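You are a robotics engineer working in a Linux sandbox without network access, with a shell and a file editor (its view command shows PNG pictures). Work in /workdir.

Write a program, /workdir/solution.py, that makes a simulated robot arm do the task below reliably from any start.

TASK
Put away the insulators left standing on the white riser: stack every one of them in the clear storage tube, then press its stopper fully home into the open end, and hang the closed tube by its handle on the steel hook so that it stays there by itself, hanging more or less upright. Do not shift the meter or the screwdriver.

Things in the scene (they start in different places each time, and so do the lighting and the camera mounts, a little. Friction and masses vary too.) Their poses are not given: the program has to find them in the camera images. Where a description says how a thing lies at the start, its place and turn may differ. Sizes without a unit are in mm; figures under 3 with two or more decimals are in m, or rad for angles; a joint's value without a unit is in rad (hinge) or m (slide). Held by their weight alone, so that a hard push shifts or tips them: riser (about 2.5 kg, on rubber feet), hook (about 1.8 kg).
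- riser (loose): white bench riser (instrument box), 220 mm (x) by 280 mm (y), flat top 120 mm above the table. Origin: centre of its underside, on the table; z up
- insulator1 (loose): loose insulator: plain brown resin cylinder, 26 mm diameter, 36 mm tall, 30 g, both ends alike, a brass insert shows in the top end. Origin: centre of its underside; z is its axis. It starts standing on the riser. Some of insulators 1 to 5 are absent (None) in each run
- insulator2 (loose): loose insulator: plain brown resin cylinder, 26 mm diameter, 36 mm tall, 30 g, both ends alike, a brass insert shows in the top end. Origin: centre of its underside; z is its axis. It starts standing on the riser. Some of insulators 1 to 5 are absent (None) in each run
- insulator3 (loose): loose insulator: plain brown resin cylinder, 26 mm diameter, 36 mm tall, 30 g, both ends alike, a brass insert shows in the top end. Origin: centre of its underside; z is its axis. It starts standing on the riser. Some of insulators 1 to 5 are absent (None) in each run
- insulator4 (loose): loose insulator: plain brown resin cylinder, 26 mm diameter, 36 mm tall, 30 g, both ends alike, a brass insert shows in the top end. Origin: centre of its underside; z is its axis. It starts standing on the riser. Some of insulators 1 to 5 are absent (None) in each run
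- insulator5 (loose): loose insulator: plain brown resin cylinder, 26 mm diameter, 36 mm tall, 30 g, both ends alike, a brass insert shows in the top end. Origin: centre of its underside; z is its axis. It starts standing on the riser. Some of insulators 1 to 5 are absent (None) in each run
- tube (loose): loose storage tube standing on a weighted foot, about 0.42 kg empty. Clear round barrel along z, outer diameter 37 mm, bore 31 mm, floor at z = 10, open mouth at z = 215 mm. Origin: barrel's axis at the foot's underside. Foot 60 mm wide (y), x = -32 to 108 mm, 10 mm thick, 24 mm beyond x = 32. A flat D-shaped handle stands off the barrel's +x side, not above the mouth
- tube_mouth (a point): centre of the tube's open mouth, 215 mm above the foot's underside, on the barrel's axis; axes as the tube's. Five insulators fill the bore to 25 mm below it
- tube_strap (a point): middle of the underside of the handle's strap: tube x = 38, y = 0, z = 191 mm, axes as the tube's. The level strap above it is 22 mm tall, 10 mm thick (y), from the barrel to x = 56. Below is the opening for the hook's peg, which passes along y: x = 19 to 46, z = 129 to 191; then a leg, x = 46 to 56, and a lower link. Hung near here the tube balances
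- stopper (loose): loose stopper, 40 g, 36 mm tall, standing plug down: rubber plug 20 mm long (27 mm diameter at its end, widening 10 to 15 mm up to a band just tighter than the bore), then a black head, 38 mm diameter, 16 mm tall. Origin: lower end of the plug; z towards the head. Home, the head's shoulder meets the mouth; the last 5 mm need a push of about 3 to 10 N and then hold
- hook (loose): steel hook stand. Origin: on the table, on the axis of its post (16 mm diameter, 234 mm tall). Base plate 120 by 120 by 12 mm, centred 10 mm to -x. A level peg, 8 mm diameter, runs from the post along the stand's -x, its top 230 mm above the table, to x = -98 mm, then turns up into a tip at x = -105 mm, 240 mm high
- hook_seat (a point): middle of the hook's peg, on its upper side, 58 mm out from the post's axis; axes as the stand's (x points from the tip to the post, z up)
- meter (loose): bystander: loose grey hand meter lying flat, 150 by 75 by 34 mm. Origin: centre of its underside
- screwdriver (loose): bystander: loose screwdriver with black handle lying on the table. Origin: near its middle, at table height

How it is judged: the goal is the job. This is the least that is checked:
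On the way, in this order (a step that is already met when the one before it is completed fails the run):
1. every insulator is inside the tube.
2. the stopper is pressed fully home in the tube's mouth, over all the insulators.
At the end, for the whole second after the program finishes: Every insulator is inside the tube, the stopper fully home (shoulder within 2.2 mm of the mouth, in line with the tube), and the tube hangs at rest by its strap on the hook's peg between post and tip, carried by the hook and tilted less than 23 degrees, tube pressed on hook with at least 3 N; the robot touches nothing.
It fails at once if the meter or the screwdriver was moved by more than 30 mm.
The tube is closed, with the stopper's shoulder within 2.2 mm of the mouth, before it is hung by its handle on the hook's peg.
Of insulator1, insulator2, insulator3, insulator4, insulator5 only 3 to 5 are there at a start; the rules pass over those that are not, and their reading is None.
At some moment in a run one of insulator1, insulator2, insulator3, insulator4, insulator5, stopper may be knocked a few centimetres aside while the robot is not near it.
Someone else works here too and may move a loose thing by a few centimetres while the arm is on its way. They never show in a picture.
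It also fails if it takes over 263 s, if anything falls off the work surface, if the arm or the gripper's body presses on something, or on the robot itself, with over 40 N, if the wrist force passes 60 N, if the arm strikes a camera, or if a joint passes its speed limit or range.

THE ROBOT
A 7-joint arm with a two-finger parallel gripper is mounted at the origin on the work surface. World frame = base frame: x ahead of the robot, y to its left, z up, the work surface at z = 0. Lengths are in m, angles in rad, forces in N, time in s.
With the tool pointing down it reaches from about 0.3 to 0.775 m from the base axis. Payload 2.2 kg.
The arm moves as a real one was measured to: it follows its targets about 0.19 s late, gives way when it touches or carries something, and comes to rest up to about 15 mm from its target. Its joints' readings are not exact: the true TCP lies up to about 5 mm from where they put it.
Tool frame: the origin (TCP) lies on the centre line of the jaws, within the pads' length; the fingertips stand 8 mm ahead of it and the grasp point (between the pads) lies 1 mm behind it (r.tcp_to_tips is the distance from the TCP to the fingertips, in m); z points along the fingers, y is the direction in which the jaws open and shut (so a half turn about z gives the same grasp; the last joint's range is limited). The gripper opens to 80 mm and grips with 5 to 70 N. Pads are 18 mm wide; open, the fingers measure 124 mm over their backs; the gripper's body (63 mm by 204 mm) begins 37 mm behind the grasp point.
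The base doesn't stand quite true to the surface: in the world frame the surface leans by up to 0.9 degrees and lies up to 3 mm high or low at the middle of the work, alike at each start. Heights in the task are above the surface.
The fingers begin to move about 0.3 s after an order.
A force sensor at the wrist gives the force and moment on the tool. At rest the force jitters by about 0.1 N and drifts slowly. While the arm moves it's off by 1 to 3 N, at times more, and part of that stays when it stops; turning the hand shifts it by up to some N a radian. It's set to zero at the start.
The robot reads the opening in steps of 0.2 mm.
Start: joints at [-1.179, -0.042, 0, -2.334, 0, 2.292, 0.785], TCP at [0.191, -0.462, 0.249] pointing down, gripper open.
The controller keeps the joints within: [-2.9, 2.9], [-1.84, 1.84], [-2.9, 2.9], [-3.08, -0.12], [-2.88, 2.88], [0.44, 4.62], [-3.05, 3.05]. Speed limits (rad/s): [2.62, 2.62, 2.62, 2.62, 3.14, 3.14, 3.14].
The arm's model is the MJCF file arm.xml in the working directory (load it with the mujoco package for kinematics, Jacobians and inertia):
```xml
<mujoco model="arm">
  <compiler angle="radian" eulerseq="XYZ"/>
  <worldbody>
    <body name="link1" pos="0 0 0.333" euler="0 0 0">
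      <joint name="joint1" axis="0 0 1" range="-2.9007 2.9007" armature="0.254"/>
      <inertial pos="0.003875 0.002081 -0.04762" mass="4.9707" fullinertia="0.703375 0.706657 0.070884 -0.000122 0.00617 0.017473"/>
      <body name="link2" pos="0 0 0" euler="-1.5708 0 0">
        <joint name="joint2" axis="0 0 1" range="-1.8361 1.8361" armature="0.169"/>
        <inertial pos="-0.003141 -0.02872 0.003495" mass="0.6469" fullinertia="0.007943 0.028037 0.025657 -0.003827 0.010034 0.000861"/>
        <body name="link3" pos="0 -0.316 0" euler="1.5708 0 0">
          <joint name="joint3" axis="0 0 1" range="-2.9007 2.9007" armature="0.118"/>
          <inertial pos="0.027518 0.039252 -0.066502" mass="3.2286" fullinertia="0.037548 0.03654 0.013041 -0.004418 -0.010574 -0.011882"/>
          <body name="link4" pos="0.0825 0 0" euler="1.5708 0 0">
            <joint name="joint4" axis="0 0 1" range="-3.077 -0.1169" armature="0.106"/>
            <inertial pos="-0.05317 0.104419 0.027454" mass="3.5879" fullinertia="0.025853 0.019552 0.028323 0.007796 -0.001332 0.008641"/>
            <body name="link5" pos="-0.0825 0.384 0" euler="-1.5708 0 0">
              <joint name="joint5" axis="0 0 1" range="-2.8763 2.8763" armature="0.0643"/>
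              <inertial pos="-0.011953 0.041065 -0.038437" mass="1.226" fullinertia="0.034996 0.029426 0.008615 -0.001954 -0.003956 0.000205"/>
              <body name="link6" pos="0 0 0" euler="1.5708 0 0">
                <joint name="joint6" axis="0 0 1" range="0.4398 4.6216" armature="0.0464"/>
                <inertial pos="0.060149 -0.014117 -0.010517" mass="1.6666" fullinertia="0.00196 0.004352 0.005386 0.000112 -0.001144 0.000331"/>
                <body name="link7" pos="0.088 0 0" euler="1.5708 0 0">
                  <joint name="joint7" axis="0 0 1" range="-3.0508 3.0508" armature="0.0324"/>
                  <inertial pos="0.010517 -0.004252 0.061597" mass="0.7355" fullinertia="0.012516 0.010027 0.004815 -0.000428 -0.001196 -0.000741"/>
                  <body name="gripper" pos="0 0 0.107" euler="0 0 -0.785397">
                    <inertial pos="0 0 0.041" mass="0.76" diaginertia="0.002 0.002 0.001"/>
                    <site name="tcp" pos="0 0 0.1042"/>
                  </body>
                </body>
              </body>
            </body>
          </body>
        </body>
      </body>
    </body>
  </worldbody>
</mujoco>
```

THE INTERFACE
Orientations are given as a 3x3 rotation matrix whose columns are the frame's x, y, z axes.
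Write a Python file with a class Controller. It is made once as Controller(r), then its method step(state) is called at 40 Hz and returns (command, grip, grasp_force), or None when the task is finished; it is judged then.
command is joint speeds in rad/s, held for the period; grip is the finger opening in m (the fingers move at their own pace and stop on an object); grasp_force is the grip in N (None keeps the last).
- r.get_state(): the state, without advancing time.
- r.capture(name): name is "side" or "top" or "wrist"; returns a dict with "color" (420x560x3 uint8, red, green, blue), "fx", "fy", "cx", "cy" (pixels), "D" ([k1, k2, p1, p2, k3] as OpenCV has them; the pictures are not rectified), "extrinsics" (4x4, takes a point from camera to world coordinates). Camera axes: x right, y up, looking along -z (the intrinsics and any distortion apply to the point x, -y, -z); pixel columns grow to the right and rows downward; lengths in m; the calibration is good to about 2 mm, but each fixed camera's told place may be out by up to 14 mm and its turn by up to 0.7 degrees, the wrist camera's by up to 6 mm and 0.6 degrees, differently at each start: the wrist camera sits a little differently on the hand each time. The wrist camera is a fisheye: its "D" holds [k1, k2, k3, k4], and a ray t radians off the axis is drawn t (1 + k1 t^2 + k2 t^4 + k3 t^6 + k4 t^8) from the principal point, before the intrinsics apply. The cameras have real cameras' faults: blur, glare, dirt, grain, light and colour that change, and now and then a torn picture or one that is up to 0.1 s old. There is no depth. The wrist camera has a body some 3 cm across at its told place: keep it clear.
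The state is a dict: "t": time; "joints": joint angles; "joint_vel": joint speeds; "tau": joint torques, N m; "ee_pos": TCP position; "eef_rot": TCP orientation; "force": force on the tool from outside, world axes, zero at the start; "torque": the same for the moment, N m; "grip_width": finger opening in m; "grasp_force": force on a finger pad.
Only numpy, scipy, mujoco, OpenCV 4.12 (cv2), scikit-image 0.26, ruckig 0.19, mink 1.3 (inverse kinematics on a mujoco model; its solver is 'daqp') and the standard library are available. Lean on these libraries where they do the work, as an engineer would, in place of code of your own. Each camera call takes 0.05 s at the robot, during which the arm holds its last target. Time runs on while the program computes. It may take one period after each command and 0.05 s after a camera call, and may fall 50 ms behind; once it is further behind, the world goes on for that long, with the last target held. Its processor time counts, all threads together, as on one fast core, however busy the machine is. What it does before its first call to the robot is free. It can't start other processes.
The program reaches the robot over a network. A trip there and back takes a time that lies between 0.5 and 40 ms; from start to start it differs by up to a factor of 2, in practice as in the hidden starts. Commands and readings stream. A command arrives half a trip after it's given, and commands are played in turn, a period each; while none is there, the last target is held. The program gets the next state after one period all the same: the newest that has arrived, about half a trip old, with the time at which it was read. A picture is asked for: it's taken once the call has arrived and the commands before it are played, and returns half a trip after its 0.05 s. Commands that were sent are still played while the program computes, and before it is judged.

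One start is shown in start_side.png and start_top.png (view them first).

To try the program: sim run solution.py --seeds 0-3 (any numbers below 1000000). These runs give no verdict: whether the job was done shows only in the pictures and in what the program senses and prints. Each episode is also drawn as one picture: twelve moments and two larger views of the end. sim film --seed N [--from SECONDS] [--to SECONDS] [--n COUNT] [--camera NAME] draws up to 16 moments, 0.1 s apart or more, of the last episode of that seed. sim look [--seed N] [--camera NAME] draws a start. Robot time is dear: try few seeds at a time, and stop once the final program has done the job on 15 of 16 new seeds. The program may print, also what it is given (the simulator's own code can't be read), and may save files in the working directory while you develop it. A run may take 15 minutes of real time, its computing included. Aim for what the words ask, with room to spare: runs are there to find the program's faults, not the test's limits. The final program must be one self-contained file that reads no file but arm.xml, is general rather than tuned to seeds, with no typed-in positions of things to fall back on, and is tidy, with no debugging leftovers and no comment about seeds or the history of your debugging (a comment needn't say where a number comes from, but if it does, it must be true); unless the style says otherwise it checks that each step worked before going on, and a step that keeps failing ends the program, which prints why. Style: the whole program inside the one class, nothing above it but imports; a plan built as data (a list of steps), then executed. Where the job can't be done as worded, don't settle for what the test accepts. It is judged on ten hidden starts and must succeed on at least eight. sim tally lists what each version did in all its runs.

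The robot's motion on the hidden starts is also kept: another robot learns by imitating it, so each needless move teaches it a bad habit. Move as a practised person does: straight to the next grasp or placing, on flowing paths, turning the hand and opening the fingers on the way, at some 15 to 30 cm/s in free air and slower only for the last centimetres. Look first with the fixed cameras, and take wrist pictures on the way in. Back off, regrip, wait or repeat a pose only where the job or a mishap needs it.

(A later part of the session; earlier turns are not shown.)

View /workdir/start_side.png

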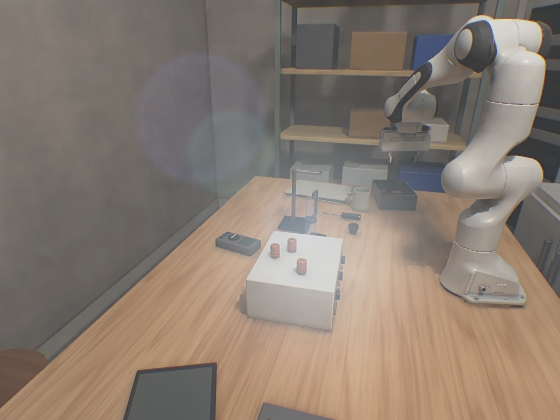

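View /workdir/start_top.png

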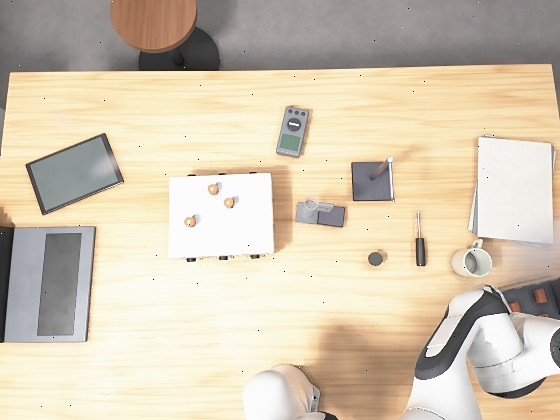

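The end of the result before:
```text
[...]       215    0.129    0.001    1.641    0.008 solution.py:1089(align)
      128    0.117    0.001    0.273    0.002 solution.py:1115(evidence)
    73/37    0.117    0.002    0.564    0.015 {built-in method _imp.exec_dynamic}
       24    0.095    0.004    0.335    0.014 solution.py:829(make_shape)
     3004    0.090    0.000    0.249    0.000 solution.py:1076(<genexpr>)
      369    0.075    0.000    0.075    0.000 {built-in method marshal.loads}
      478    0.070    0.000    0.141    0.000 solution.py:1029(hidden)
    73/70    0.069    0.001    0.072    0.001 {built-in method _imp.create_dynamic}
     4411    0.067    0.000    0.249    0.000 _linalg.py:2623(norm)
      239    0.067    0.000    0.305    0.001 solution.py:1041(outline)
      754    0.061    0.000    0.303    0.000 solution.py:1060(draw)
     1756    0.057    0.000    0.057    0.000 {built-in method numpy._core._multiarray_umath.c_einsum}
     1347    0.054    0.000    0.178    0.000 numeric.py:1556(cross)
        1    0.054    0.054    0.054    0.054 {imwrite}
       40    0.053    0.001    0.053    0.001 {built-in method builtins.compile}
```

```bash
cd /workdir; python - <<'E'
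s=open('solution.py').read()
def rep(a,b):
    global s
    assert s.count(a)==1,(a,s.count(a)); s=s.replace(a,b)
rep('''            scores = np.array([cv2.filter2D(view, -1, self.stencil(face.size, yaw, step, name == "stopper")).ravel()
                               for yaw in yaws])
''','''            stencils = [self.stencil(face.size, yaw, step, name == "stopper") for yaw in yaws]
            view = np.pad(view, len(stencils[0]) // 2, mode="edge")
            scores = np.array([cv2.matchTemplate(view, stencil, cv2.TM_CCORR).ravel() for stencil in stencils])
''')
rep('''            best = max(filter(None, matches), key=lambda m: self.evidence(m) if face.ways > 1 else m.quality, default=None)
            if DBG: print('   ',name,[(round(self.evidence(m)),round(float(m.quality),2)) for m in matches if m])
''','''                if any(self.convincing(m, name, 0.25) for m in matches):
                    break
            best = max(filter(None, matches), key=lambda m: self.likelihood(picture, name, m), default=None)
            if DBG: print('   ',name,[(round(self.likelihood(picture,name,m)),round(float(m.quality),2)) for m in matches if m])
''')
rep('''    def lookalikes(''','''    def likelihood(self, picture, name, match):
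        """Ranks matches in the top picture, where a peg or a handle is only a few pixels wide."""
        hint = 0.0
        if name == "hook":          # a peg that points towards the robot
            hint = 20 * match.R[:2, 0] @ match.p[:2] / np.linalg.norm(match.p[:2])
        if name == "tube":          # a foot whose thick end is the darker
            ends = self.grid(0.02, 0.02, 0.005) + np.array([[[0, 0, 0.01]], [[0.076, 0, 0.024]]])
            thin, thick = np.median(self.sample(picture.image, self.project(picture, ends @ match.R.T + match.p)), (1, 2))
            hint = 20 * np.tanh(5 * np.log((thin + 10) / (thick + 10)))
        return self.evidence(match) + hint

    def lookalikes(''')
rep('''        "tube": SimpleNamespace(size=(0.14''','''        "meter": SimpleNamespace(size=(0.15, 0.075), middle=0.0, height=0.025, shade=(-1, 0.3, 0.5), ways=1),
        "tube": SimpleNamespace(size=(0.14''')
rep('''            "insulator": [rod(''','''            "meter": [box(-74, 74, -36.5, 36.5, 2, 31, 8)],
            "insulator": [rod(''')
rep('''"riser": 0.45, "insulator"''','''"riser": 0.45, "meter": 0.45, "insulator"''')
rep('''least = {"tube": 0.45, "closed tube": 0.45, "hook": 0.5, "riser": 0.45, "meter": 0.45, "insulator": 0.6, "stopper": 0.55}
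        return match is not None and match.quality > least[kind] + margin''','''return match is not None and match.quality > (0.58 if kind in ("insulator", "stopper") else 0.45) + margin''')
rep('''Finds riser, hook, tube and stopper''','''Finds riser, hook, meter, tube and stopper''')
rep('''moved=False)''','''moved=False, confirmed=False)''')
rep('''            if not self.convincing(match, thing.kind):
                continue
''','''            if name in ("tube", "hook") and not thing.confirmed and picture.camera == "wrist" and match:
                match = yield from self.confirm(picture, name, match, solids)
            if not self.convincing(match, thing.kind):
                continue
''')
rep('''    def displace(''','''    def confirm(self, picture, name, match, solids):
        """Settles which way round the tube or the hook stands."""
        matches = [match]
        for R, p in self.lookalikes(name, match.R, match.p)[1:]:
            matches.append(self.fit(picture, name, R, p, solids))
            yield from self.breathe()
        best, *others = sorted(filter(None, matches), key=self.evidence, reverse=True)
        if self.convincing(best, name, 0.08) and all(self.evidence(best) > self.evidence(m) + 40 for m in others):
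            self.things[name].confirmed = True
            return best
        return match

    def displace(''')
rep('''        turn = self.rotation_vector(match.R @ R.T)[2]
''','''        turn = np.arctan2(match.R[:, 0] @ R[:, 1], match.R[:, 0] @ R[:, 0])
''')
rep('''name = f"insulator {len(self.x) // 4 - 11}"''','''name = f"insulator {next(self.numbers)}"''')
rep('''        self.held = None
        self.clutter''','''        self.numbers = itertools.count(1)
        self.held = None
        self.clutter''')
open('solution.py','w').write(s)
E
cd dev; export OMP_NUM_THREADS=1; python off.py | grep -v 'riser\|stopper'; sed -i '/DBG/d' ../solution.py; wc ../solution.py
cat > hooks.py <<'E'

import pickle as _pk, os as _os
_Base=Controller
class _Rec:
    def __init__(s,r,c): s.r=r; s.c=c; s.tcp_to_tips=r.tcp_to_tips
    def get_state(s): return s.r.get_state()
    def capture(s,n):
        f=s.r.capture(n); s.c.shots.append(f); return f
class Controller(_Base):
    def __init__(s,r):
        s.shots=[]; s.pics=[]; s.log=[]; s.ev=[]; s.cur=None
        super().__init__(_Rec(r,s))
    def note(s,m): s.ev.append(f'{s.now:6.2f} {m}')
    def photo(s,cam):
        p=super().photo(cam); s.note(f'PIC {len(s.pics)} {cam}'+(f' v={np.linalg.norm(p.twist[:3]):.3f}' if cam=='wrist' else ''))
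        s.pics.append(dict(shot=s.shots[-1],t=s.now,cam=cam,q=getattr(p,'q',None),twist=getattr(p,'twist',None),x=s.x.copy(),P=s.P.copy(),things={k:dict(vars(v)) for k,v in s.things.items()},held=s.held,turn=getattr(s,'held_turn',None),state=s.state,m=[]))
        return p
    def fit(s,pic,kind,*a,**k):
        m=super().fit(pic,kind,*a,**k)
        if len(s.pics)>1 and not s.convincing(m,kind,.1): s.note(f'     weak {kind} '+(f'q={m.quality:.2f} sh={m.share:.2f} L={m.length:.0f}' if m else 'None'))
        return m
    def absorb(s,pic,name,m,limit=np.inf):
        b=s.x.copy(); ok=super().absorb(pic,name,m,limit); d=s.x-b
        i=s.things[name].index if name in s.things else s.HELD if name=='held' else s.MOUNT[:3]
        s.note(f'   {name} q={m.quality:.2f} sh={m.share:.2f} L={m.length:.0f} sur={m.surprise:.1f} lag={s.x[32]*1e3:.0f} d={np.round(d[i]*1e3,1)}'+('' if ok else ' REJECT'))
        s.pics[-1]['m'].append((name,m.pixels,m.weights,ok)); return ok
    def stroke_to(s,t,v,start=-np.inf):
        s.note(f'stroke {np.round((t-s.goal())*1e3,1)}'); return super().stroke_to(t,v,start)
    def step(s,st):
        t0=time.process_time()
        try: out=super().step(st)
        except Exception:
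            import traceback; print(traceback.format_exc()); out=None
        fr=s.job.gi_yieldfrom; nm=fr.gi_code.co_name if fr else None
        if fr is not s.cur: s.cur=fr; s.note(f'=== {nm}')
        due=(s.origin+s.travel(s.strokes,np.array([s.now-s.DELAY])))[0]
        gap=s.gap() if s.held in('insulator','stopper') and 'tube' in s.things else np.nan
        s.log.append(dict(s.state,due=due,cmd=out[0] if out else np.zeros(7),cpu=time.process_time()-t0,gap=gap,step=nm,grip=s.grip,lift=s.lift))
        if out is None:
            key=s.shots[0]['extrinsics'][:3,3].sum()
            fn=f'dev/runs/{int(time.time()*1e3)%10**9}.pkl'
            _pk.dump(dict(log=s.log,pics=s.pics,ev=s.ev,x=s.x,P=s.P,mount=getattr(s,'mount',None)),open(fn,'wb'))
            print(fn,'mount',np.round(s.x[:6]*1e3,1),'joints',np.round(s.x[12:19]*1e3,1),'plane',np.round(s.x[19:22]*1e3,1),'swell',s.x[22].round(2))
        return out
E
mkdir -p runs; cat > go.sh <<'E'
#!/bin/bash
# logging build of the solution
cd /workdir; cat solution.py dev/hooks.py $2 > dev/logged.py; sim run dev/logged.py --seeds $1 | tee dev/last.txt
python - <<'P'
import re,os
seed=None
for l in open('/workdir/dev/last.txt'):
    m=re.match(r'seed (\d+):',l)
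    if m: seed=m[1]
    m=re.search(r'(dev/runs/\d+.pkl)',l)
    if m and os.path.exists(m[1]): os.replace(m[1],f'dev/runs/s{seed}.pkl')
P
E
chmod +x go.sh; ./go.sh 1
```

```text
    hook [(153, 0.78), (64, 0.54), (43, 0.52), (84, 0.56)]
    meter [(40, 0.59), (8, 0.35), (15, 0.39), (1, 0.31)]
    tube [(38, 0.38), (-29, 0.29), (-3, 0.24), (-51, 0.23), (-26, 0.21), (-31, 0.23), (-71, 0.17), (-22, 0.2)]
0 None 0.87 ris:0.70 hoo:0.78 met:0.59 tub:0.38 sto:0.90 ins:0.89 ins:0.82 ins:0.84 ins:0.84 ins:0.86 pad:0.82 [ 3.79 -2.76  0.93] -0.12
    hook [(97, 0.61), (45, 0.5), (29, 0.46), (58, 0.54), (-3, 0.26), (20, 0.31), (-28, 0.25), (-25, 0.27), (-11, 0.23), (-30, 0.26), (-17, 0.26), (10, 0.28)]
    meter [(59, 0.71)]
    tube [(25, 0.46), (98, 0.58), (-32, 0.2), (-39, 0.19), (-14, 0.19), (-47, 0.24), (24, 0.34), (-19, 0.32)]
1 None 0.74 ris:0.73 hoo:0.61 met:0.71 tub:0.58 sto:0.90 ins:0.82 ins:0.88 ins:0.82 ins:0.85 ins:0.87 pad:0.82 [3.1  3.59 0.06] -0.08
    hook [(108, 0.73), (63, 0.56), (44, 0.52), (42, 0.49)]
    meter [(53, 0.67), (25, 0.47), (14, 0.39), (-7, 0.25)]
    tube [(52, 0.45), (-13, 0.39), (2, 0.28), (-33, 0.25), (-53, 0.22), (-4, 0.23), (-41, 0.17), (-22, 0.23)]
2 None 0.85 ris:0.73 hoo:0.73 met:0.67 tub:0.45 sto:0.87 ins:0.90 ins:0.90 ins:0.79 ins:0.85 ins:0.91 pad:0.82 [ 4.71 -0.81 -0.99] -0.13
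    hook [(102, 0.67), (49, 0.51), (36, 0.48), (65, 0.48), (7, 0.27), (-27, 0.25), (-25, 0.26), (6, 0.27)]
    meter [(41, 0.58), (39, 0.56), (21, 0.44), (-11, 0.23)]
    tube [(78, 0.53), (26, 0.46), (-6, 0.34), (13, 0.3), (-25, 0.21), (-72, 0.13), (-60, 0.15), (-36, 0.18)]
3 None 0.75 ris:0.87 hoo:0.67 met:0.58 tub:0.53 sto:0.88 ins:0.90 ins:0.90 ins:0.85 ins:0.89 ins:0.90 pad:0.75 [-0.05 -0.86  1.88] -0.11
    hook [(111, 0.68), (67, 0.57), (40, 0.5), (56, 0.55), (-28, 0.18), (-9, 0.22), (-50, 0.18), (-48, 0.19), (-26, 0.15), (-9, 0.25), (-69, 0.14), (-25, 0.24)]
    meter [(26, 0.48), (-1, 0.3), (23, 0.44), (-12, 0.23)]
    tube [(82, 0.52), (-10, 0.36), (-33, 0.19), (-40, 0.19), (-46, 0.26), (1, 0.26), (-11, 0.23), (-47, 0.23)]
4 None 0.96 ris:0.82 hoo:0.68 met:0.48 tub:0.52 sto:0.93 ins:0.87 ins:0.91 ins:0.91 ins:0.92 ins:0.84 pad:0.79 [-0.41 -0.55 -5.08] -0.06
    hook [(68, 0.54), (69, 0.62), (82, 0.58), (150, 0.81)]
    meter [(50, 0.64), (18, 0.42), (25, 0.45), (20, 0.42)]
    tube [(0, 0.41), (80, 0.55), (-5, 0.22), (-70, 0.16), (-34, 0.2), (-42, 0.19), (-30, 0.18), (-49, 0.2)]
5 None 1.03 ris:0.70 hoo:0.81 met:0.64 tub:0.55 sto:0.90 ins:0.84 ins:0.87 ins:0.83 ins:0.87 ins:0.76 pad:0.79 [-2.75 -1.84 -4.12] -0.0
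    hook [(128, 0.69), (77, 0.61), (58, 0.55), (85, 0.55), (14, 0.28), (39, 0.4), (-21, 0.29), (20, 0.38)]
    meter [(26, 0.48), (25, 0.47), (29, 0.48), (6, 0.34)]
    tube [(8, 0.42), (78, 0.53), (-17, 0.25), (-31, 0.23), (0, 0.28), (-25, 0.28), (-11, 0.21), (-56, 0.19)]
6 None 1.34 ris:0.75 hoo:0.69 met:0.48 tub:0.53 sto:0.91 ins:0.78 ins:0.87 ins:0.86 pad:0.77 [ 0.54 -2.1   3.31] -0.15
    hook [(104, 0.6), (66, 0.56), (40, 0.48), (69, 0.49)]
    meter [(41, 0.58), (15, 0.4), (20, 0.45), (8, 0.35)]
    tube [(16, 0.36), (4, 0.3), (-2, 0.36), (81, 0.52), (-42, 0.23), (-8, 0.26), (-45, 0.15), (-55, 0.15)]
7 None 1.05 ris:0.84 hoo:0.60 met:0.58 tub:0.52 sto:0.90 ins:0.86 ins:0.81 ins:0.79 ins:0.75 pad:0.80 [1.06 1.05 0.09] 0.04
    hook [(107, 0.69), (72, 0.6), (102, 0.66), (168, 0.81)]
    meter [(44, 0.6), (36, 0.54), (10, 0.36), (4, 0.32)]
    tube [(-2, 0.41), (82, 0.55), (-30, 0.28), (15, 0.32), (17, 0.29), (-25, 0.29), (-1, 0.3), (-5, 0.28)]
8 None 1.32 ris:0.76 hoo:0.81 met:0.60 tub:0.55 sto:0.87 ins:0.86 ins:0.88 ins:0.77 pad:0.79 [ 1.37 -2.75  0.17] -0.08
    hook [(87, 0.66), (52, 0.53), (29, 0.47), (47, 0.42), (0, 0.24), (13, 0.32), (-39, 0.24), (-1, 0.32)]
    meter [(47, 0.62), (18, 0.42), (18, 0.41), (-10, 0.24)]
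    tube [(64, 0.48), (-7, 0.37), (-36, 0.18), (-46, 0.18), (-48, 0.26), (-9, 0.25), (-76, 0.13), (-29, 0.16)]
9 None 1.29 ris:0.77 hoo:0.66 met:0.62 tub:0.48 sto:0.88 ins:0.81 ins:0.73 ins:0.74 ins:0.70 pad:0.76 [2.29 1.86 0.23] -0.02
    hook [(63, 0.53), (46, 0.54), (65, 0.58), (105, 0.62)]
    meter [(-1, 0.29), (38, 0.55), (27, 0.47), (24, 0.45)]
    tube [(-32, 0.21), (-34, 0.2), (3, 0.29), (-19, 0.32), (25, 0.34), (-6, 0.35), (-53, 0.13), (-64, 0.13)]
10 None 1.17 ris:0.91 hoo:0.62 met:0.55 tub:0.34 sto:0.88 ins:0.87 ins:0.87 ins:0.85 pad:0.84 [ 4.31  3.03 -3.41] -0.01
    hook [(68, 0.55), (38, 0.5), (62, 0.58), (158, 0.8)]
    meter [(17, 0.42), (24, 0.45), (25, 0.46), (36, 0.55)]
    tube [(106, 0.65), (16, 0.48), (-28, 0.21), (-38, 0.2), (-1, 0.26), (-22, 0.3), (-30, 0.21), (-20, 0.22)]
11 None 0.82 ris:0.88 hoo:0.80 met:0.55 tub:0.65 sto:0.91 ins:0.75 ins:0.87 ins:0.83 ins:0.91 ins:0.91 pad:0.82 [ 4.81 -1.59 -1.88] -0.02
    hook [(63, 0.54), (30, 0.48), (84, 0.58), (104, 0.61), (33, 0.35), (-8, 0.28), (-15, 0.32), (8, 0.32), (1, 0.26), (-37, 0.22), (-31, 0.22), (6, 0.26)]
    meter [(31, 0.51), (25, 0.47), (24, 0.45), (-10, 0.24)]
    tube [(37, 0.39), (-13, 0.33), (-29, 0.2), (-41, 0.2), (-40, 0.17), (-45, 0.21), (-57, 0.2), (-4, 0.23)]
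12 None 1.11 ris:0.80 hoo:0.61 met:0.51 tub:0.39 sto:0.93 ins:0.79 ins:0.87 ins:0.84 ins:0.83 pad:0.80 [-1.38 -0.03  2.71] -0.09
    hook [(51, 0.52), (45, 0.48), (37, 0.5), (58, 0.57), (-18, 0.22), (-53, 0.19), (-11, 0.28), (-7, 0.21)]
    meter [(55, 0.68), (24, 0.46), (1, 0.3), (12, 0.37)]
    tube [(-5, 0.39), (47, 0.43), (-15, 0.19), (-56, 0.19), (-61, 0.18), (-17, 0.21), (-60, 0.16), (-44, 0.16)]
13 None 0.92 ris:0.88 hoo:0.57 met:0.68 tub:0.43 sto:0.84 ins:0.81 ins:0.70 ins:0.78 pad:0.81 [ 1.67 -3.13  0.93] -0.07
 1370  8340 71295 ../solution.py
seed 1: ran (51.08 s, 0.43 s of it while the program computed)
  peaks (forces smoothed over 0.04 s; joint_speed as a share of its limit): {'wrist_N': 19.05, 'joint_speed': 0.5}
  printed:
    Done after 49.7 s: the closed tube hangs on the hook.
    dev/runs/218806369.pkl mount [ 2.9  3.7  0.2 -2.3  0.8  2.1] joints [  2.2   3.9   1.4  -0.5  16.3   3.2 -17.4] plane [-4.1 12.9  1.8] swell -0.27
seed 1 drawn, picture: /workdir/pics/film_16_1.png
1 run
```

View /workdir/pics/film_16_1.png

```bash
cd /workdir/dev; cat > ev.py <<'E'
import pickle,sys
d=pickle.load(open(f'/workdir/dev/runs/s{sys.argv[1]}.pkl','rb')); a,b=(float(sys.argv[2]),float(sys.argv[3])) if len(sys.argv)>2 else (0,999)
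for e in d['ev']:
    if a<=float(e[:6])<=b: print(e)
E
cat > pl.py <<'E'
import pickle,sys,numpy as np
from plot import plot
d=pickle.load(open(f'/workdir/dev/runs/s{sys.argv[1]}.pkl','rb')); a,b=(float(sys.argv[2]),float(sys.argv[3])) if len(sys.argv)>2 else (0,999)
L=[l for l in d['log'] if a<=l['t']<=b]; g=lambda k:np.array([l[k] for l in L]); t=g('t')
v=np.gradient(g('ee_pos'),t,axis=0)
plot([np.c_[v,np.linalg.norm(v,axis=1)],np.clip((g('due')[:,:3]-g('ee_pos'))*1e3,-5,5),g('force'),np.c_[g('grip_width'),g('grip')],np.clip(np.nan_to_num(g('gap'),nan=.04),-1,.04)*1e3,g('ee_pos')[:,2],g('cmd'),np.clip(g('cpu'),0,.1)],t,'/workdir/dev/P.png',names='vel err force grip gap z cmd cpu'.split(),H=190)
E
python ev.py 1 0 12; python ev.py 1 33 60; python pl.py 1
```

View /workdir/dev/P.png

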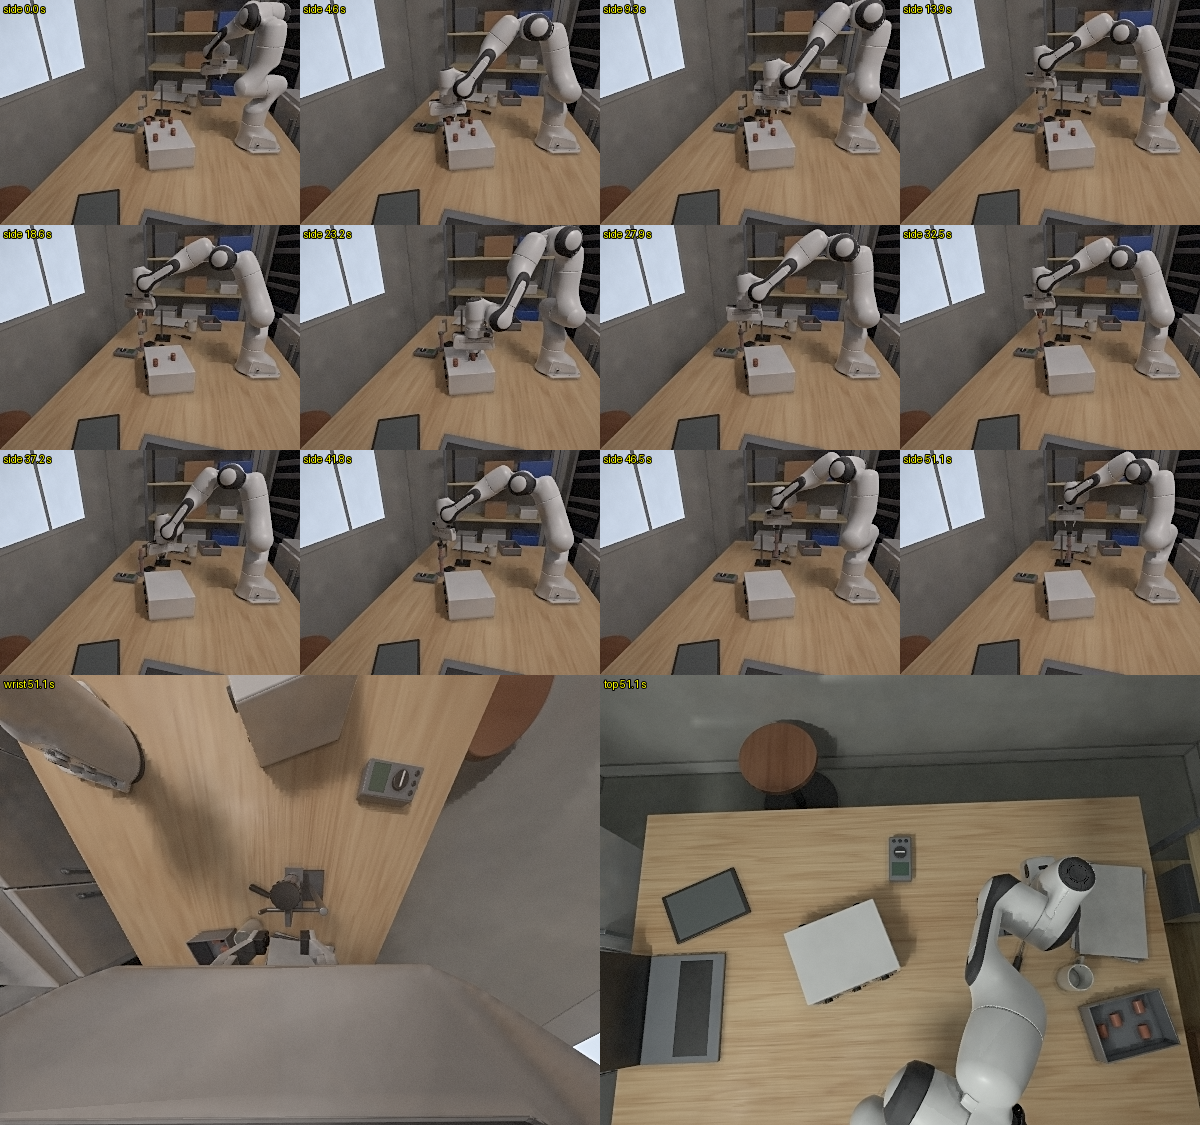

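```text
  0.06 PIC 0 top
  0.06    riser q=0.73 sh=1.00 L=379 sur=1.9 lag=0 d=[ 1.5  2.5 -0.5 -0. ]
  0.06    hook q=0.61 sh=1.00 L=254 sur=1.0 lag=0 d=[ 0.1 -2.6  1.5  0. ]
  0.06    meter q=0.71 sh=1.00 L=144 sur=0.6 lag=0 d=[ 0.6 -0.2  0.5 -0. ]
  0.06    tube q=0.58 sh=1.00 L=300 sur=1.4 lag=0 d=[ 0.1 -1.  -3.1  0. ]
  0.06    stopper q=0.89 sh=1.00 L=42 sur=0.0 lag=0 d=[-0.  -0.   0.3  0. ]
  0.06    insulator 1 q=0.82 sh=1.00 L=36 sur=0.5 lag=0 d=[-0.2 -0.  64.2  0. ]
  0.06    insulator 2 q=0.82 sh=1.00 L=38 sur=0.1 lag=0 d=[-0.2  0.  18.   0. ]
  0.06    insulator 3 q=0.88 sh=1.00 L=37 sur=0.1 lag=0 d=[-0.  -0.  21.4  0. ]
  0.06    insulator 4 q=0.85 sh=1.00 L=35 sur=-0.0 lag=0 d=[-0.1  0.1 10.7  0. ]
  0.06    insulator 5 q=0.87 sh=1.00 L=35 sur=0.1 lag=0 d=[-0.   0.  27.1  0. ]
  0.06 === survey
  0.44 PIC 1 wrist v=0.000
  0.44    pads q=0.82 sh=1.00 L=56 sur=2.9 lag=0 d=[3.1 3.6 0. ]
  0.47 === pick
  1.21 PIC 2 wrist v=0.266
  1.21      weak riser None
  1.21      weak insulator None
  1.29      weak insulator None
  1.29      weak insulator None
  1.29      weak insulator None
  1.29      weak tube q=0.22 sh=1.00 L=228
  1.44      weak tube q=0.42 sh=0.94 L=221
  1.47    tube q=0.68 sh=0.95 L=215 sur=11.5 lag=-37 d=[ 7.3 -8.9  6.9 -0.1]
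  1.49      weak hook q=0.44 sh=1.00 L=401
  1.52      weak hook q=0.48 sh=1.00 L=372
  1.54    hook q=0.75 sh=1.00 L=342 sur=0.6 lag=-40 d=[ 2.4 -0.9  4.5 -0. ]
  1.57      weak insulator None
  1.57      weak insulator None
  1.59      weak insulator None
  1.59      weak insulator None
  1.59 stroke [ 10.   -9.6  -2.1   3.4  -4.8 -11.3]
  2.11 PIC 3 wrist v=0.262
  2.11      weak insulator None
  2.13      weak insulator q=0.00 sh=0.38 L=19
  2.13      weak insulator q=0.00 sh=0.74 L=34
  2.16      weak insulator None
  2.16      weak tube q=0.37 sh=1.00 L=342
  2.26      weak tube q=0.55 sh=1.00 L=350
  2.28    tube q=0.57 sh=1.00 L=352 sur=4.7 lag=-25 d=[ 2.  -3.7  4.4  0. ]
  2.28      weak hook q=0.53 sh=1.00 L=487
  2.36      weak hook q=0.53 sh=1.00 L=487
  2.36      weak hook q=0.36 sh=1.00 L=484
  2.38      weak hook q=0.40 sh=1.00 L=485
  2.38      weak hook q=0.40 sh=1.00 L=476
  2.41    hook q=0.53 sh=1.00 L=487 sur=9.8 lag=-15 d=[ 1.6 -1.1  5.4 -0. ]
  2.41    stopper q=0.75 sh=1.00 L=61 sur=1.9 lag=-16 d=[-1.4 -1.8 -0.6 -0. ]
  2.43      weak insulator None
  2.43      weak insulator None
  2.43      weak insulator None
  2.43      weak insulator None
  2.43 stroke [  2.   -6.1  -0.4 -12.2   2.9   4.6]
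  3.02 PIC 4 wrist v=0.270
  3.02    insulator 1 q=0.87 sh=0.67 L=41 sur=0.7 lag=-11 d=[-0.2 -0.6 14.5  0. ]
  3.02      weak tube q=0.47 sh=1.00 L=527
  3.10      weak tube q=0.45 sh=1.00 L=532
  3.12      weak tube q=0.47 sh=1.00 L=504
  3.15      weak tube q=0.46 sh=1.00 L=531
  3.17      weak tube q=0.40 sh=1.00 L=520
  3.20    tube q=0.47 sh=1.00 L=527 sur=3.3 lag=-13 d=[ 0.8 -1.   0.2 -0. ]
  3.20    hook q=0.57 sh=0.64 L=295 sur=2.9 lag=-14 d=[ 0.4 -0.6 -2.   0. ]
  3.23      weak stopper q=0.55 sh=1.00 L=56
  3.25      weak stopper q=0.55 sh=1.00 L=56
  3.25      weak stopper q=0.40 sh=1.00 L=56
  3.27      weak stopper q=0.00 sh=1.00 L=60
  3.27      weak insulator None
  3.30    insulator 4 q=0.76 sh=1.00 L=61 sur=1.9 lag=-14 d=[-1.000e-01 -7.000e-01  1.104e+02 -0.000e+00]
  3.33 stroke [ 0.3 -0.4  0.1  0.3  2.8  3.3]
  3.62 PIC 5 wrist v=0.142
  3.62      weak insulator q=0.31 sh=1.00 L=99
  3.64      weak insulator q=0.00 sh=0.69 L=66
  3.67    insulator 1 q=0.88 sh=1.00 L=100 sur=3.0 lag=-17 d=[-2.4 -5.1  8.1  0. ]
  3.67 stroke [-2.6 -5.6  0.1 -0.6  0.1  0.2]
  3.91 PIC 6 wrist v=0.017
  3.91    insulator 1 q=0.91 sh=1.00 L=110 sur=2.8 lag=-2 d=[-0.4 -0.1 45.9  0.1]
  3.91 stroke [-0.4 -0.2  1.6  1.4 -1.4 -0.4]
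  3.91 stroke [  0.2   0.2 -29.    0.5   0.1   0.5]
  5.05 PIC 7 wrist v=0.001
  5.05    pads q=0.91 sh=1.00 L=40 sur=0.3 lag=0 d=[-0.  0.  0.]
  5.05    held q=0.84 sh=0.74 L=103 sur=0.2 lag=0 d=[-0.  -0.  -0.1]
  5.05 === drop_in
  5.97 PIC 8 wrist v=0.300
  5.97      weak tube q=0.35 sh=1.00 L=509
  6.04      weak tube q=0.35 sh=1.00 L=509
  6.07      weak tube q=0.36 sh=1.00 L=509
  6.07      weak tube q=0.34 sh=1.00 L=520
  6.09      weak tube q=0.28 sh=1.00 L=501
  6.09    hook q=0.60 sh=0.81 L=378 sur=3.0 lag=-3 d=[-0.1  0.2 -0.6 -0. ]
  6.12    stopper q=0.81 sh=1.00 L=63 sur=2.1 lag=-4 d=[ 0.7  0.8 -1.5 -0.1]
  6.12      weak insulator None
  6.14      weak insulator None
  6.14    insulator 5 q=0.94 sh=1.00 L=59 sur=0.8 lag=-4 d=[-0.8  1.4  6.4  0.1]
  6.14 stroke [-0.  -0.3 -0.2 -1.8 -0.3 -0.6]
  6.57 PIC 9 wrist v=0.097
  6.57      weak tube q=0.50 sh=0.95 L=443
  6.67      weak tube q=0.50 sh=0.95 L=443
  6.67      weak tube q=0.50 sh=0.95 L=439
  6.69      weak tube q=0.32 sh=0.95 L=443
  6.69      weak tube q=0.35 sh=0.96 L=429
  6.72    tube q=0.50 sh=0.95 L=443 sur=13.7 lag=-23 d=[-0.3 -1.  -1.2  0.1]
  6.72 stroke [-0.9 -1.1  1.2 -2.  -3.8  0.6]
  6.72 stroke [  0.4   0.2 -30.8   0.5  -0.1   0.9]
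  7.58 PIC 10 wrist v=0.005
  7.58    hook q=0.74 sh=1.00 L=496 sur=6.4 lag=2 d=[ 1.7  0.8 -0.4 -0. ]
  7.58    stopper q=0.79 sh=1.00 L=68 sur=3.6 lag=2 d=[ 0.5  0.2 34.5 -0. ]
  7.61      weak insulator None
  7.61      weak insulator None
  7.61      weak insulator None
  7.61      weak insulator None
  7.68 === pick
  7.88 PIC 11 wrist v=0.007
  7.88      weak insulator None
  7.88      weak insulator None
  7.88      weak insulator None
  7.88      weak insulator None
  7.88    tube q=0.62 sh=1.00 L=575 sur=4.2 lag=-2 d=[-1.3 -1.3 -4.4  0. ]
  7.88    hook q=0.73 sh=1.00 L=495 sur=1.3 lag=2 d=[ 0.3  0.1 -0.6  0. ]
  7.90    stopper q=0.82 sh=1.00 L=69 sur=2.7 lag=5 d=[  0.2   0.1 -15.4   0. ]
  7.90      weak insulator None
  7.90      weak insulator None
  7.92      weak insulator None
  7.92 stroke [ 0.2 -0.  -0.   0.5 -1.   0.6]
  8.77 PIC 12 wrist v=0.275
  8.77    insulator 5 q=0.73 sh=0.38 L=25 sur=0.2 lag=-12 d=[-0.  -0.1 11.8 -0. ]
  8.77      weak tube q=0.48 sh=1.00 L=585
  8.87      weak tube q=0.48 sh=1.00 L=585
  8.89      weak tube q=0.49 sh=1.00 L=576
  8.92      weak tube q=0.48 sh=1.00 L=585
  8.94      weak tube q=0.34 sh=1.00 L=572
  8.97    tube q=0.48 sh=1.00 L=585 sur=29.3 lag=5 d=[-0.3  0.1  1.5  0. ]
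  8.97      weak hook q=0.50 sh=0.61 L=300
  9.04      weak hook q=0.50 sh=0.61 L=300
  9.07      weak hook q=0.50 sh=0.61 L=300
  9.07      weak hook q=0.49 sh=0.61 L=302
  9.09      weak hook q=0.48 sh=0.61 L=302
  9.09    hook q=0.50 sh=0.61 L=300 sur=15.7 lag=3 d=[-0.3 -0.1 -0.6 -0. ]
  9.12      weak stopper q=0.63 sh=1.00 L=59
  9.14      weak stopper q=0.63 sh=1.00 L=59
  9.14      weak stopper q=0.41 sh=1.00 L=59
  9.17      weak stopper q=0.00 sh=1.00 L=59
  9.17    stopper q=0.63 sh=1.00 L=59 sur=1.8 lag=3 d=[ 0.2 -0.   3.1  0. ]
  9.19      weak insulator None
  9.19      weak insulator None
  9.19 stroke [ 1.2 -1.5  0.   0.3 -0.9 -0.4]
  9.46 PIC 13 wrist v=0.070
  9.46    insulator 5 q=0.91 sh=1.00 L=104 sur=0.2 lag=3 d=[-0.   0.2 78.7 -0. ]
  9.46 stroke [ 0.   0.2  0.   0.1 -0.3  0.1]
  9.46 stroke [  0.4   0.3 -29.    1.1   0.1   0.7]
 10.60 PIC 14 wrist v=0.000
 10.60    pads q=0.96 sh=1.00 L=40 sur=0.1 lag=0 d=[-0.  0.  0.]
 10.60    held q=0.83 sh=0.74 L=102 sur=0.4 lag=0 d=[-0.3 -0.   0.3]
 10.60 === drop_in
 10.82 PIC 15 wrist v=0.008
 10.82    tube q=0.69 sh=0.58 L=357 sur=7.1 lag=-6 d=[-0.7  1.1 -1.9 -0. ]
 10.84    stopper q=0.80 sh=1.00 L=102 sur=0.9 lag=-8 d=[-0.3  0.3 32.5 -0.1]
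 10.87      weak insulator None
 10.87      weak insulator None
 10.87      weak insulator None
 10.87 stroke [-0.1  0.  -0.2 -0.3 -2.4 -1.8]
 11.71 PIC 16 wrist v=0.272
 11.71      weak tube q=0.37 sh=1.00 L=504
 11.81      weak tube q=0.37 sh=1.00 L=504
 11.83      weak tube q=0.36 sh=1.00 L=502
 11.86      weak tube q=0.34 sh=1.00 L=506
 11.88      weak tube q=0.30 sh=1.00 L=481
 11.91      weak hook q=0.49 sh=0.78 L=371
 11.98      weak hook q=0.48 sh=0.70 L=336
 11.98      weak hook q=0.48 sh=0.73 L=342
 33.41 PIC 45 wrist v=0.006
 33.41    hook q=0.71 sh=1.00 L=498 sur=1.6 lag=-3 d=[0.1 0.  0.1 0. ]
 33.41    stopper q=0.77 sh=1.00 L=68 sur=2.2 lag=-3 d=[ 0.  -0.  -9.4  0. ]
 33.58 PIC 46 top
 33.58    riser q=0.76 sh=1.00 L=376 sur=1.3 lag=-3 d=[-0.1  0.1  0.1 -0. ]
 33.58      weak stopper q=0.00 sh=1.00 L=42
 33.58      weak insulator q=0.00 sh=1.00 L=40
 33.58      weak insulator q=0.00 sh=1.00 L=36
 33.58      weak insulator q=0.00 sh=1.00 L=37
 33.58      weak insulator q=0.00 sh=1.00 L=38
 33.58      weak insulator q=0.00 sh=1.00 L=39
 33.58      weak insulator q=0.00 sh=1.00 L=37
 33.58      weak insulator q=0.00 sh=1.00 L=36
 33.58      weak insulator q=0.00 sh=1.00 L=40
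 33.58      weak insulator q=0.00 sh=1.00 L=36
 33.58      weak insulator q=0.00 sh=1.00 L=36
 33.58 === pick
 34.67 PIC 47 wrist v=0.244
 34.67    stopper q=0.76 sh=1.00 L=69 sur=0.1 lag=-6 d=[  0.   0. -13.   0.]
 34.67      weak tube q=0.34 sh=1.00 L=650
 34.74      weak tube q=0.34 sh=1.00 L=650
 34.74      weak tube q=0.32 sh=1.00 L=664
 34.77      weak tube q=0.30 sh=1.00 L=655
 34.77      weak tube q=0.24 sh=1.00 L=649
 34.79    hook q=0.68 sh=0.77 L=505 sur=16.9 lag=-8 d=[0.  0.2 0.3 0.1]
 34.79 stroke [ 0.   0.  -0.   0.6  0.7  0.2]
 35.26 PIC 48 wrist v=0.118
 35.26      weak stopper q=0.63 sh=1.00 L=145
 35.26      weak stopper q=0.63 sh=1.00 L=145
 35.26      weak stopper q=0.00 sh=0.71 L=92
 35.28      weak stopper q=0.33 sh=1.00 L=126
 35.28    stopper q=0.63 sh=1.00 L=145 sur=1.1 lag=-10 d=[-0.  -0.1 55.2 -0. ]
 35.28 stroke [ 0.1 -0.1 -0.1  0.  -0.1 -0.3]
 35.28 stroke [  0.5   0.2 -26.    0.8  -0.2   0.4]
 36.40 PIC 49 wrist v=0.000
 36.40    pads q=0.97 sh=1.00 L=40 sur=0.1 lag=0 d=[-0.  0. -0.]
 36.40    held q=0.79 sh=0.81 L=154 sur=2.4 lag=0 d=[-0.7  0.1  1. ]
 36.40 === press_stopper
 37.39 PIC 50 wrist v=0.216
 37.39      weak tube q=0.42 sh=0.95 L=725
 37.47      weak tube q=0.42 sh=0.95 L=725
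 37.47      weak tube q=0.43 sh=0.93 L=702
 37.49      weak tube q=0.31 sh=0.97 L=770
 37.52      weak tube q=0.31 sh=0.91 L=674
 37.52    hook q=0.72 sh=0.63 L=426 sur=3.0 lag=-2 d=[ 0.   0.  -0.2  0. ]
 37.52 stroke [-0.  -0.   0.   0.3  0.1 -0. ]
 38.28 PIC 51 wrist v=0.107
 38.28    riser q=0.57 sh=0.82 L=259 sur=5.8 lag=5 d=[-0.   0.2  0.1 -0. ]
 38.28      weak tube q=0.45 sh=1.00 L=427
 38.38      weak tube q=0.45 sh=1.00 L=427
 38.38      weak tube q=0.45 sh=1.00 L=439
 38.41      weak tube q=0.39 sh=1.00 L=417
 38.41      weak tube q=0.31 sh=1.00 L=429
 38.43      weak hook q=0.44 sh=0.67 L=281
 38.51      weak hook q=0.44 sh=0.67 L=281
 38.51      weak hook q=0.44 sh=0.66 L=277
 38.51      weak hook q=0.44 sh=0.67 L=280
 38.53      weak hook q=0.47 sh=0.66 L=269
 38.53 stroke [-0.   0.1 -0.   0.2  0.2  0.2]
 38.88 PIC 52 wrist v=0.055
 38.88      weak tube q=0.42 sh=0.68 L=300
 38.95      weak tube q=0.41 sh=0.74 L=319
 38.95      weak tube q=0.40 sh=0.73 L=317
 38.98      weak tube q=0.20 sh=0.82 L=350
 38.98      weak tube q=0.35 sh=0.80 L=339
 39.00 stroke [ 0. -0.  0. -0.  0. -0.]
 39.24 PIC 53 wrist v=0.005
 39.24      weak tube q=0.49 sh=0.62 L=291
 39.37      weak tube q=0.37 sh=0.75 L=337
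 39.37      weak tube q=0.48 sh=0.67 L=309
 39.39      weak tube q=0.52 sh=0.62 L=289
 39.39      weak tube q=0.39 sh=0.68 L=315
 39.42    tube q=0.49 sh=0.62 L=291 sur=5.1 lag=-0 d=[0.4 1.3 0.  0. ]
 39.42 stroke [ 0.3  1.1 -0.   2.4 -0.6  0.2]
 39.42 stroke [  0.6   0.2 -34.    0.6  -0.1   1.1]
 41.24 stroke [-21.1 -32.2   0.    0.8   0.7   1. ]
 41.24 stroke [  0.    0.  -24.5   0.    0.    0. ]
 41.24 === take_tube
 42.57 === hang_tube
 43.48 PIC 54 wrist v=0.216
 43.48    riser q=0.68 sh=1.00 L=362 sur=3.1 lag=10 d=[ 0.1  0.2 -0.1  0. ]
 43.48    hook q=0.83 sh=0.12 L=40 sur=1.0 lag=7 d=[-0.   0.  -0.1 -0. ]
 43.48 stroke [ 0.   0.1 -0.2  1.1 -0.1  0. ]
 44.38 PIC 55 wrist v=0.188
 44.38      weak riser q=0.54 sh=1.00 L=317
 44.45      weak riser q=0.55 sh=1.00 L=316
 44.48      weak riser q=0.54 sh=1.00 L=289
 44.48      weak riser q=0.45 sh=1.00 L=290
 44.50    riser q=0.66 sh=1.00 L=318 sur=6.5 lag=-5 d=[-0.   0.   0.5  0. ]
 44.50    hook q=0.76 sh=0.21 L=64 sur=0.5 lag=-5 d=[ 0.  0. -0. -0.]
 44.50 stroke [-0.   0.1  0.   0.1 -0.1  0.3]
 45.29 PIC 56 wrist v=0.236
 45.29      weak riser q=0.39 sh=0.77 L=241
 45.39      weak riser q=0.39 sh=0.77 L=241
 45.39      weak riser q=0.23 sh=0.80 L=254
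 45.39      weak riser q=0.28 sh=0.79 L=252
 45.42      weak riser q=0.38 sh=0.75 L=232
 45.42      weak hook q=0.47 sh=0.99 L=347
 45.54      weak hook q=0.47 sh=0.99 L=347
 45.54      weak hook q=0.47 sh=0.97 L=336
 45.57      weak hook q=0.29 sh=1.00 L=343
 45.57      weak hook q=0.33 sh=0.82 L=278
 45.59    hook q=0.47 sh=0.99 L=347 sur=4.7 lag=15 d=[-0.   0.1 -0.2  0. ]
 45.59 stroke [-0.1  0.   0.   0.5 -0.5 -0. ]
 45.88 PIC 57 wrist v=0.159
 45.88    hook q=0.72 sh=1.00 L=424 sur=5.8 lag=-11 d=[ 0.   0.1 -0.2  0. ]
 45.88 stroke [-0.1  0.2 -0.1  0.2  0.3  0.6]
 45.88 stroke [86.7  6.5  1.4 -1.4 -0.6 -0.8]
 46.76 stroke [  0.2   5.6 -28.    0.5  -0.4   0.9]
 48.18 === check_hanging
 49.10 PIC 58 wrist v=0.002
 49.22 PIC 59 wrist v=0.002
 49.33 PIC 60 wrist v=0.002
 49.45 PIC 61 wrist v=0.001
 49.57 PIC 62 wrist v=0.000
 49.69 PIC 63 wrist v=0.000
 49.69 === None
```

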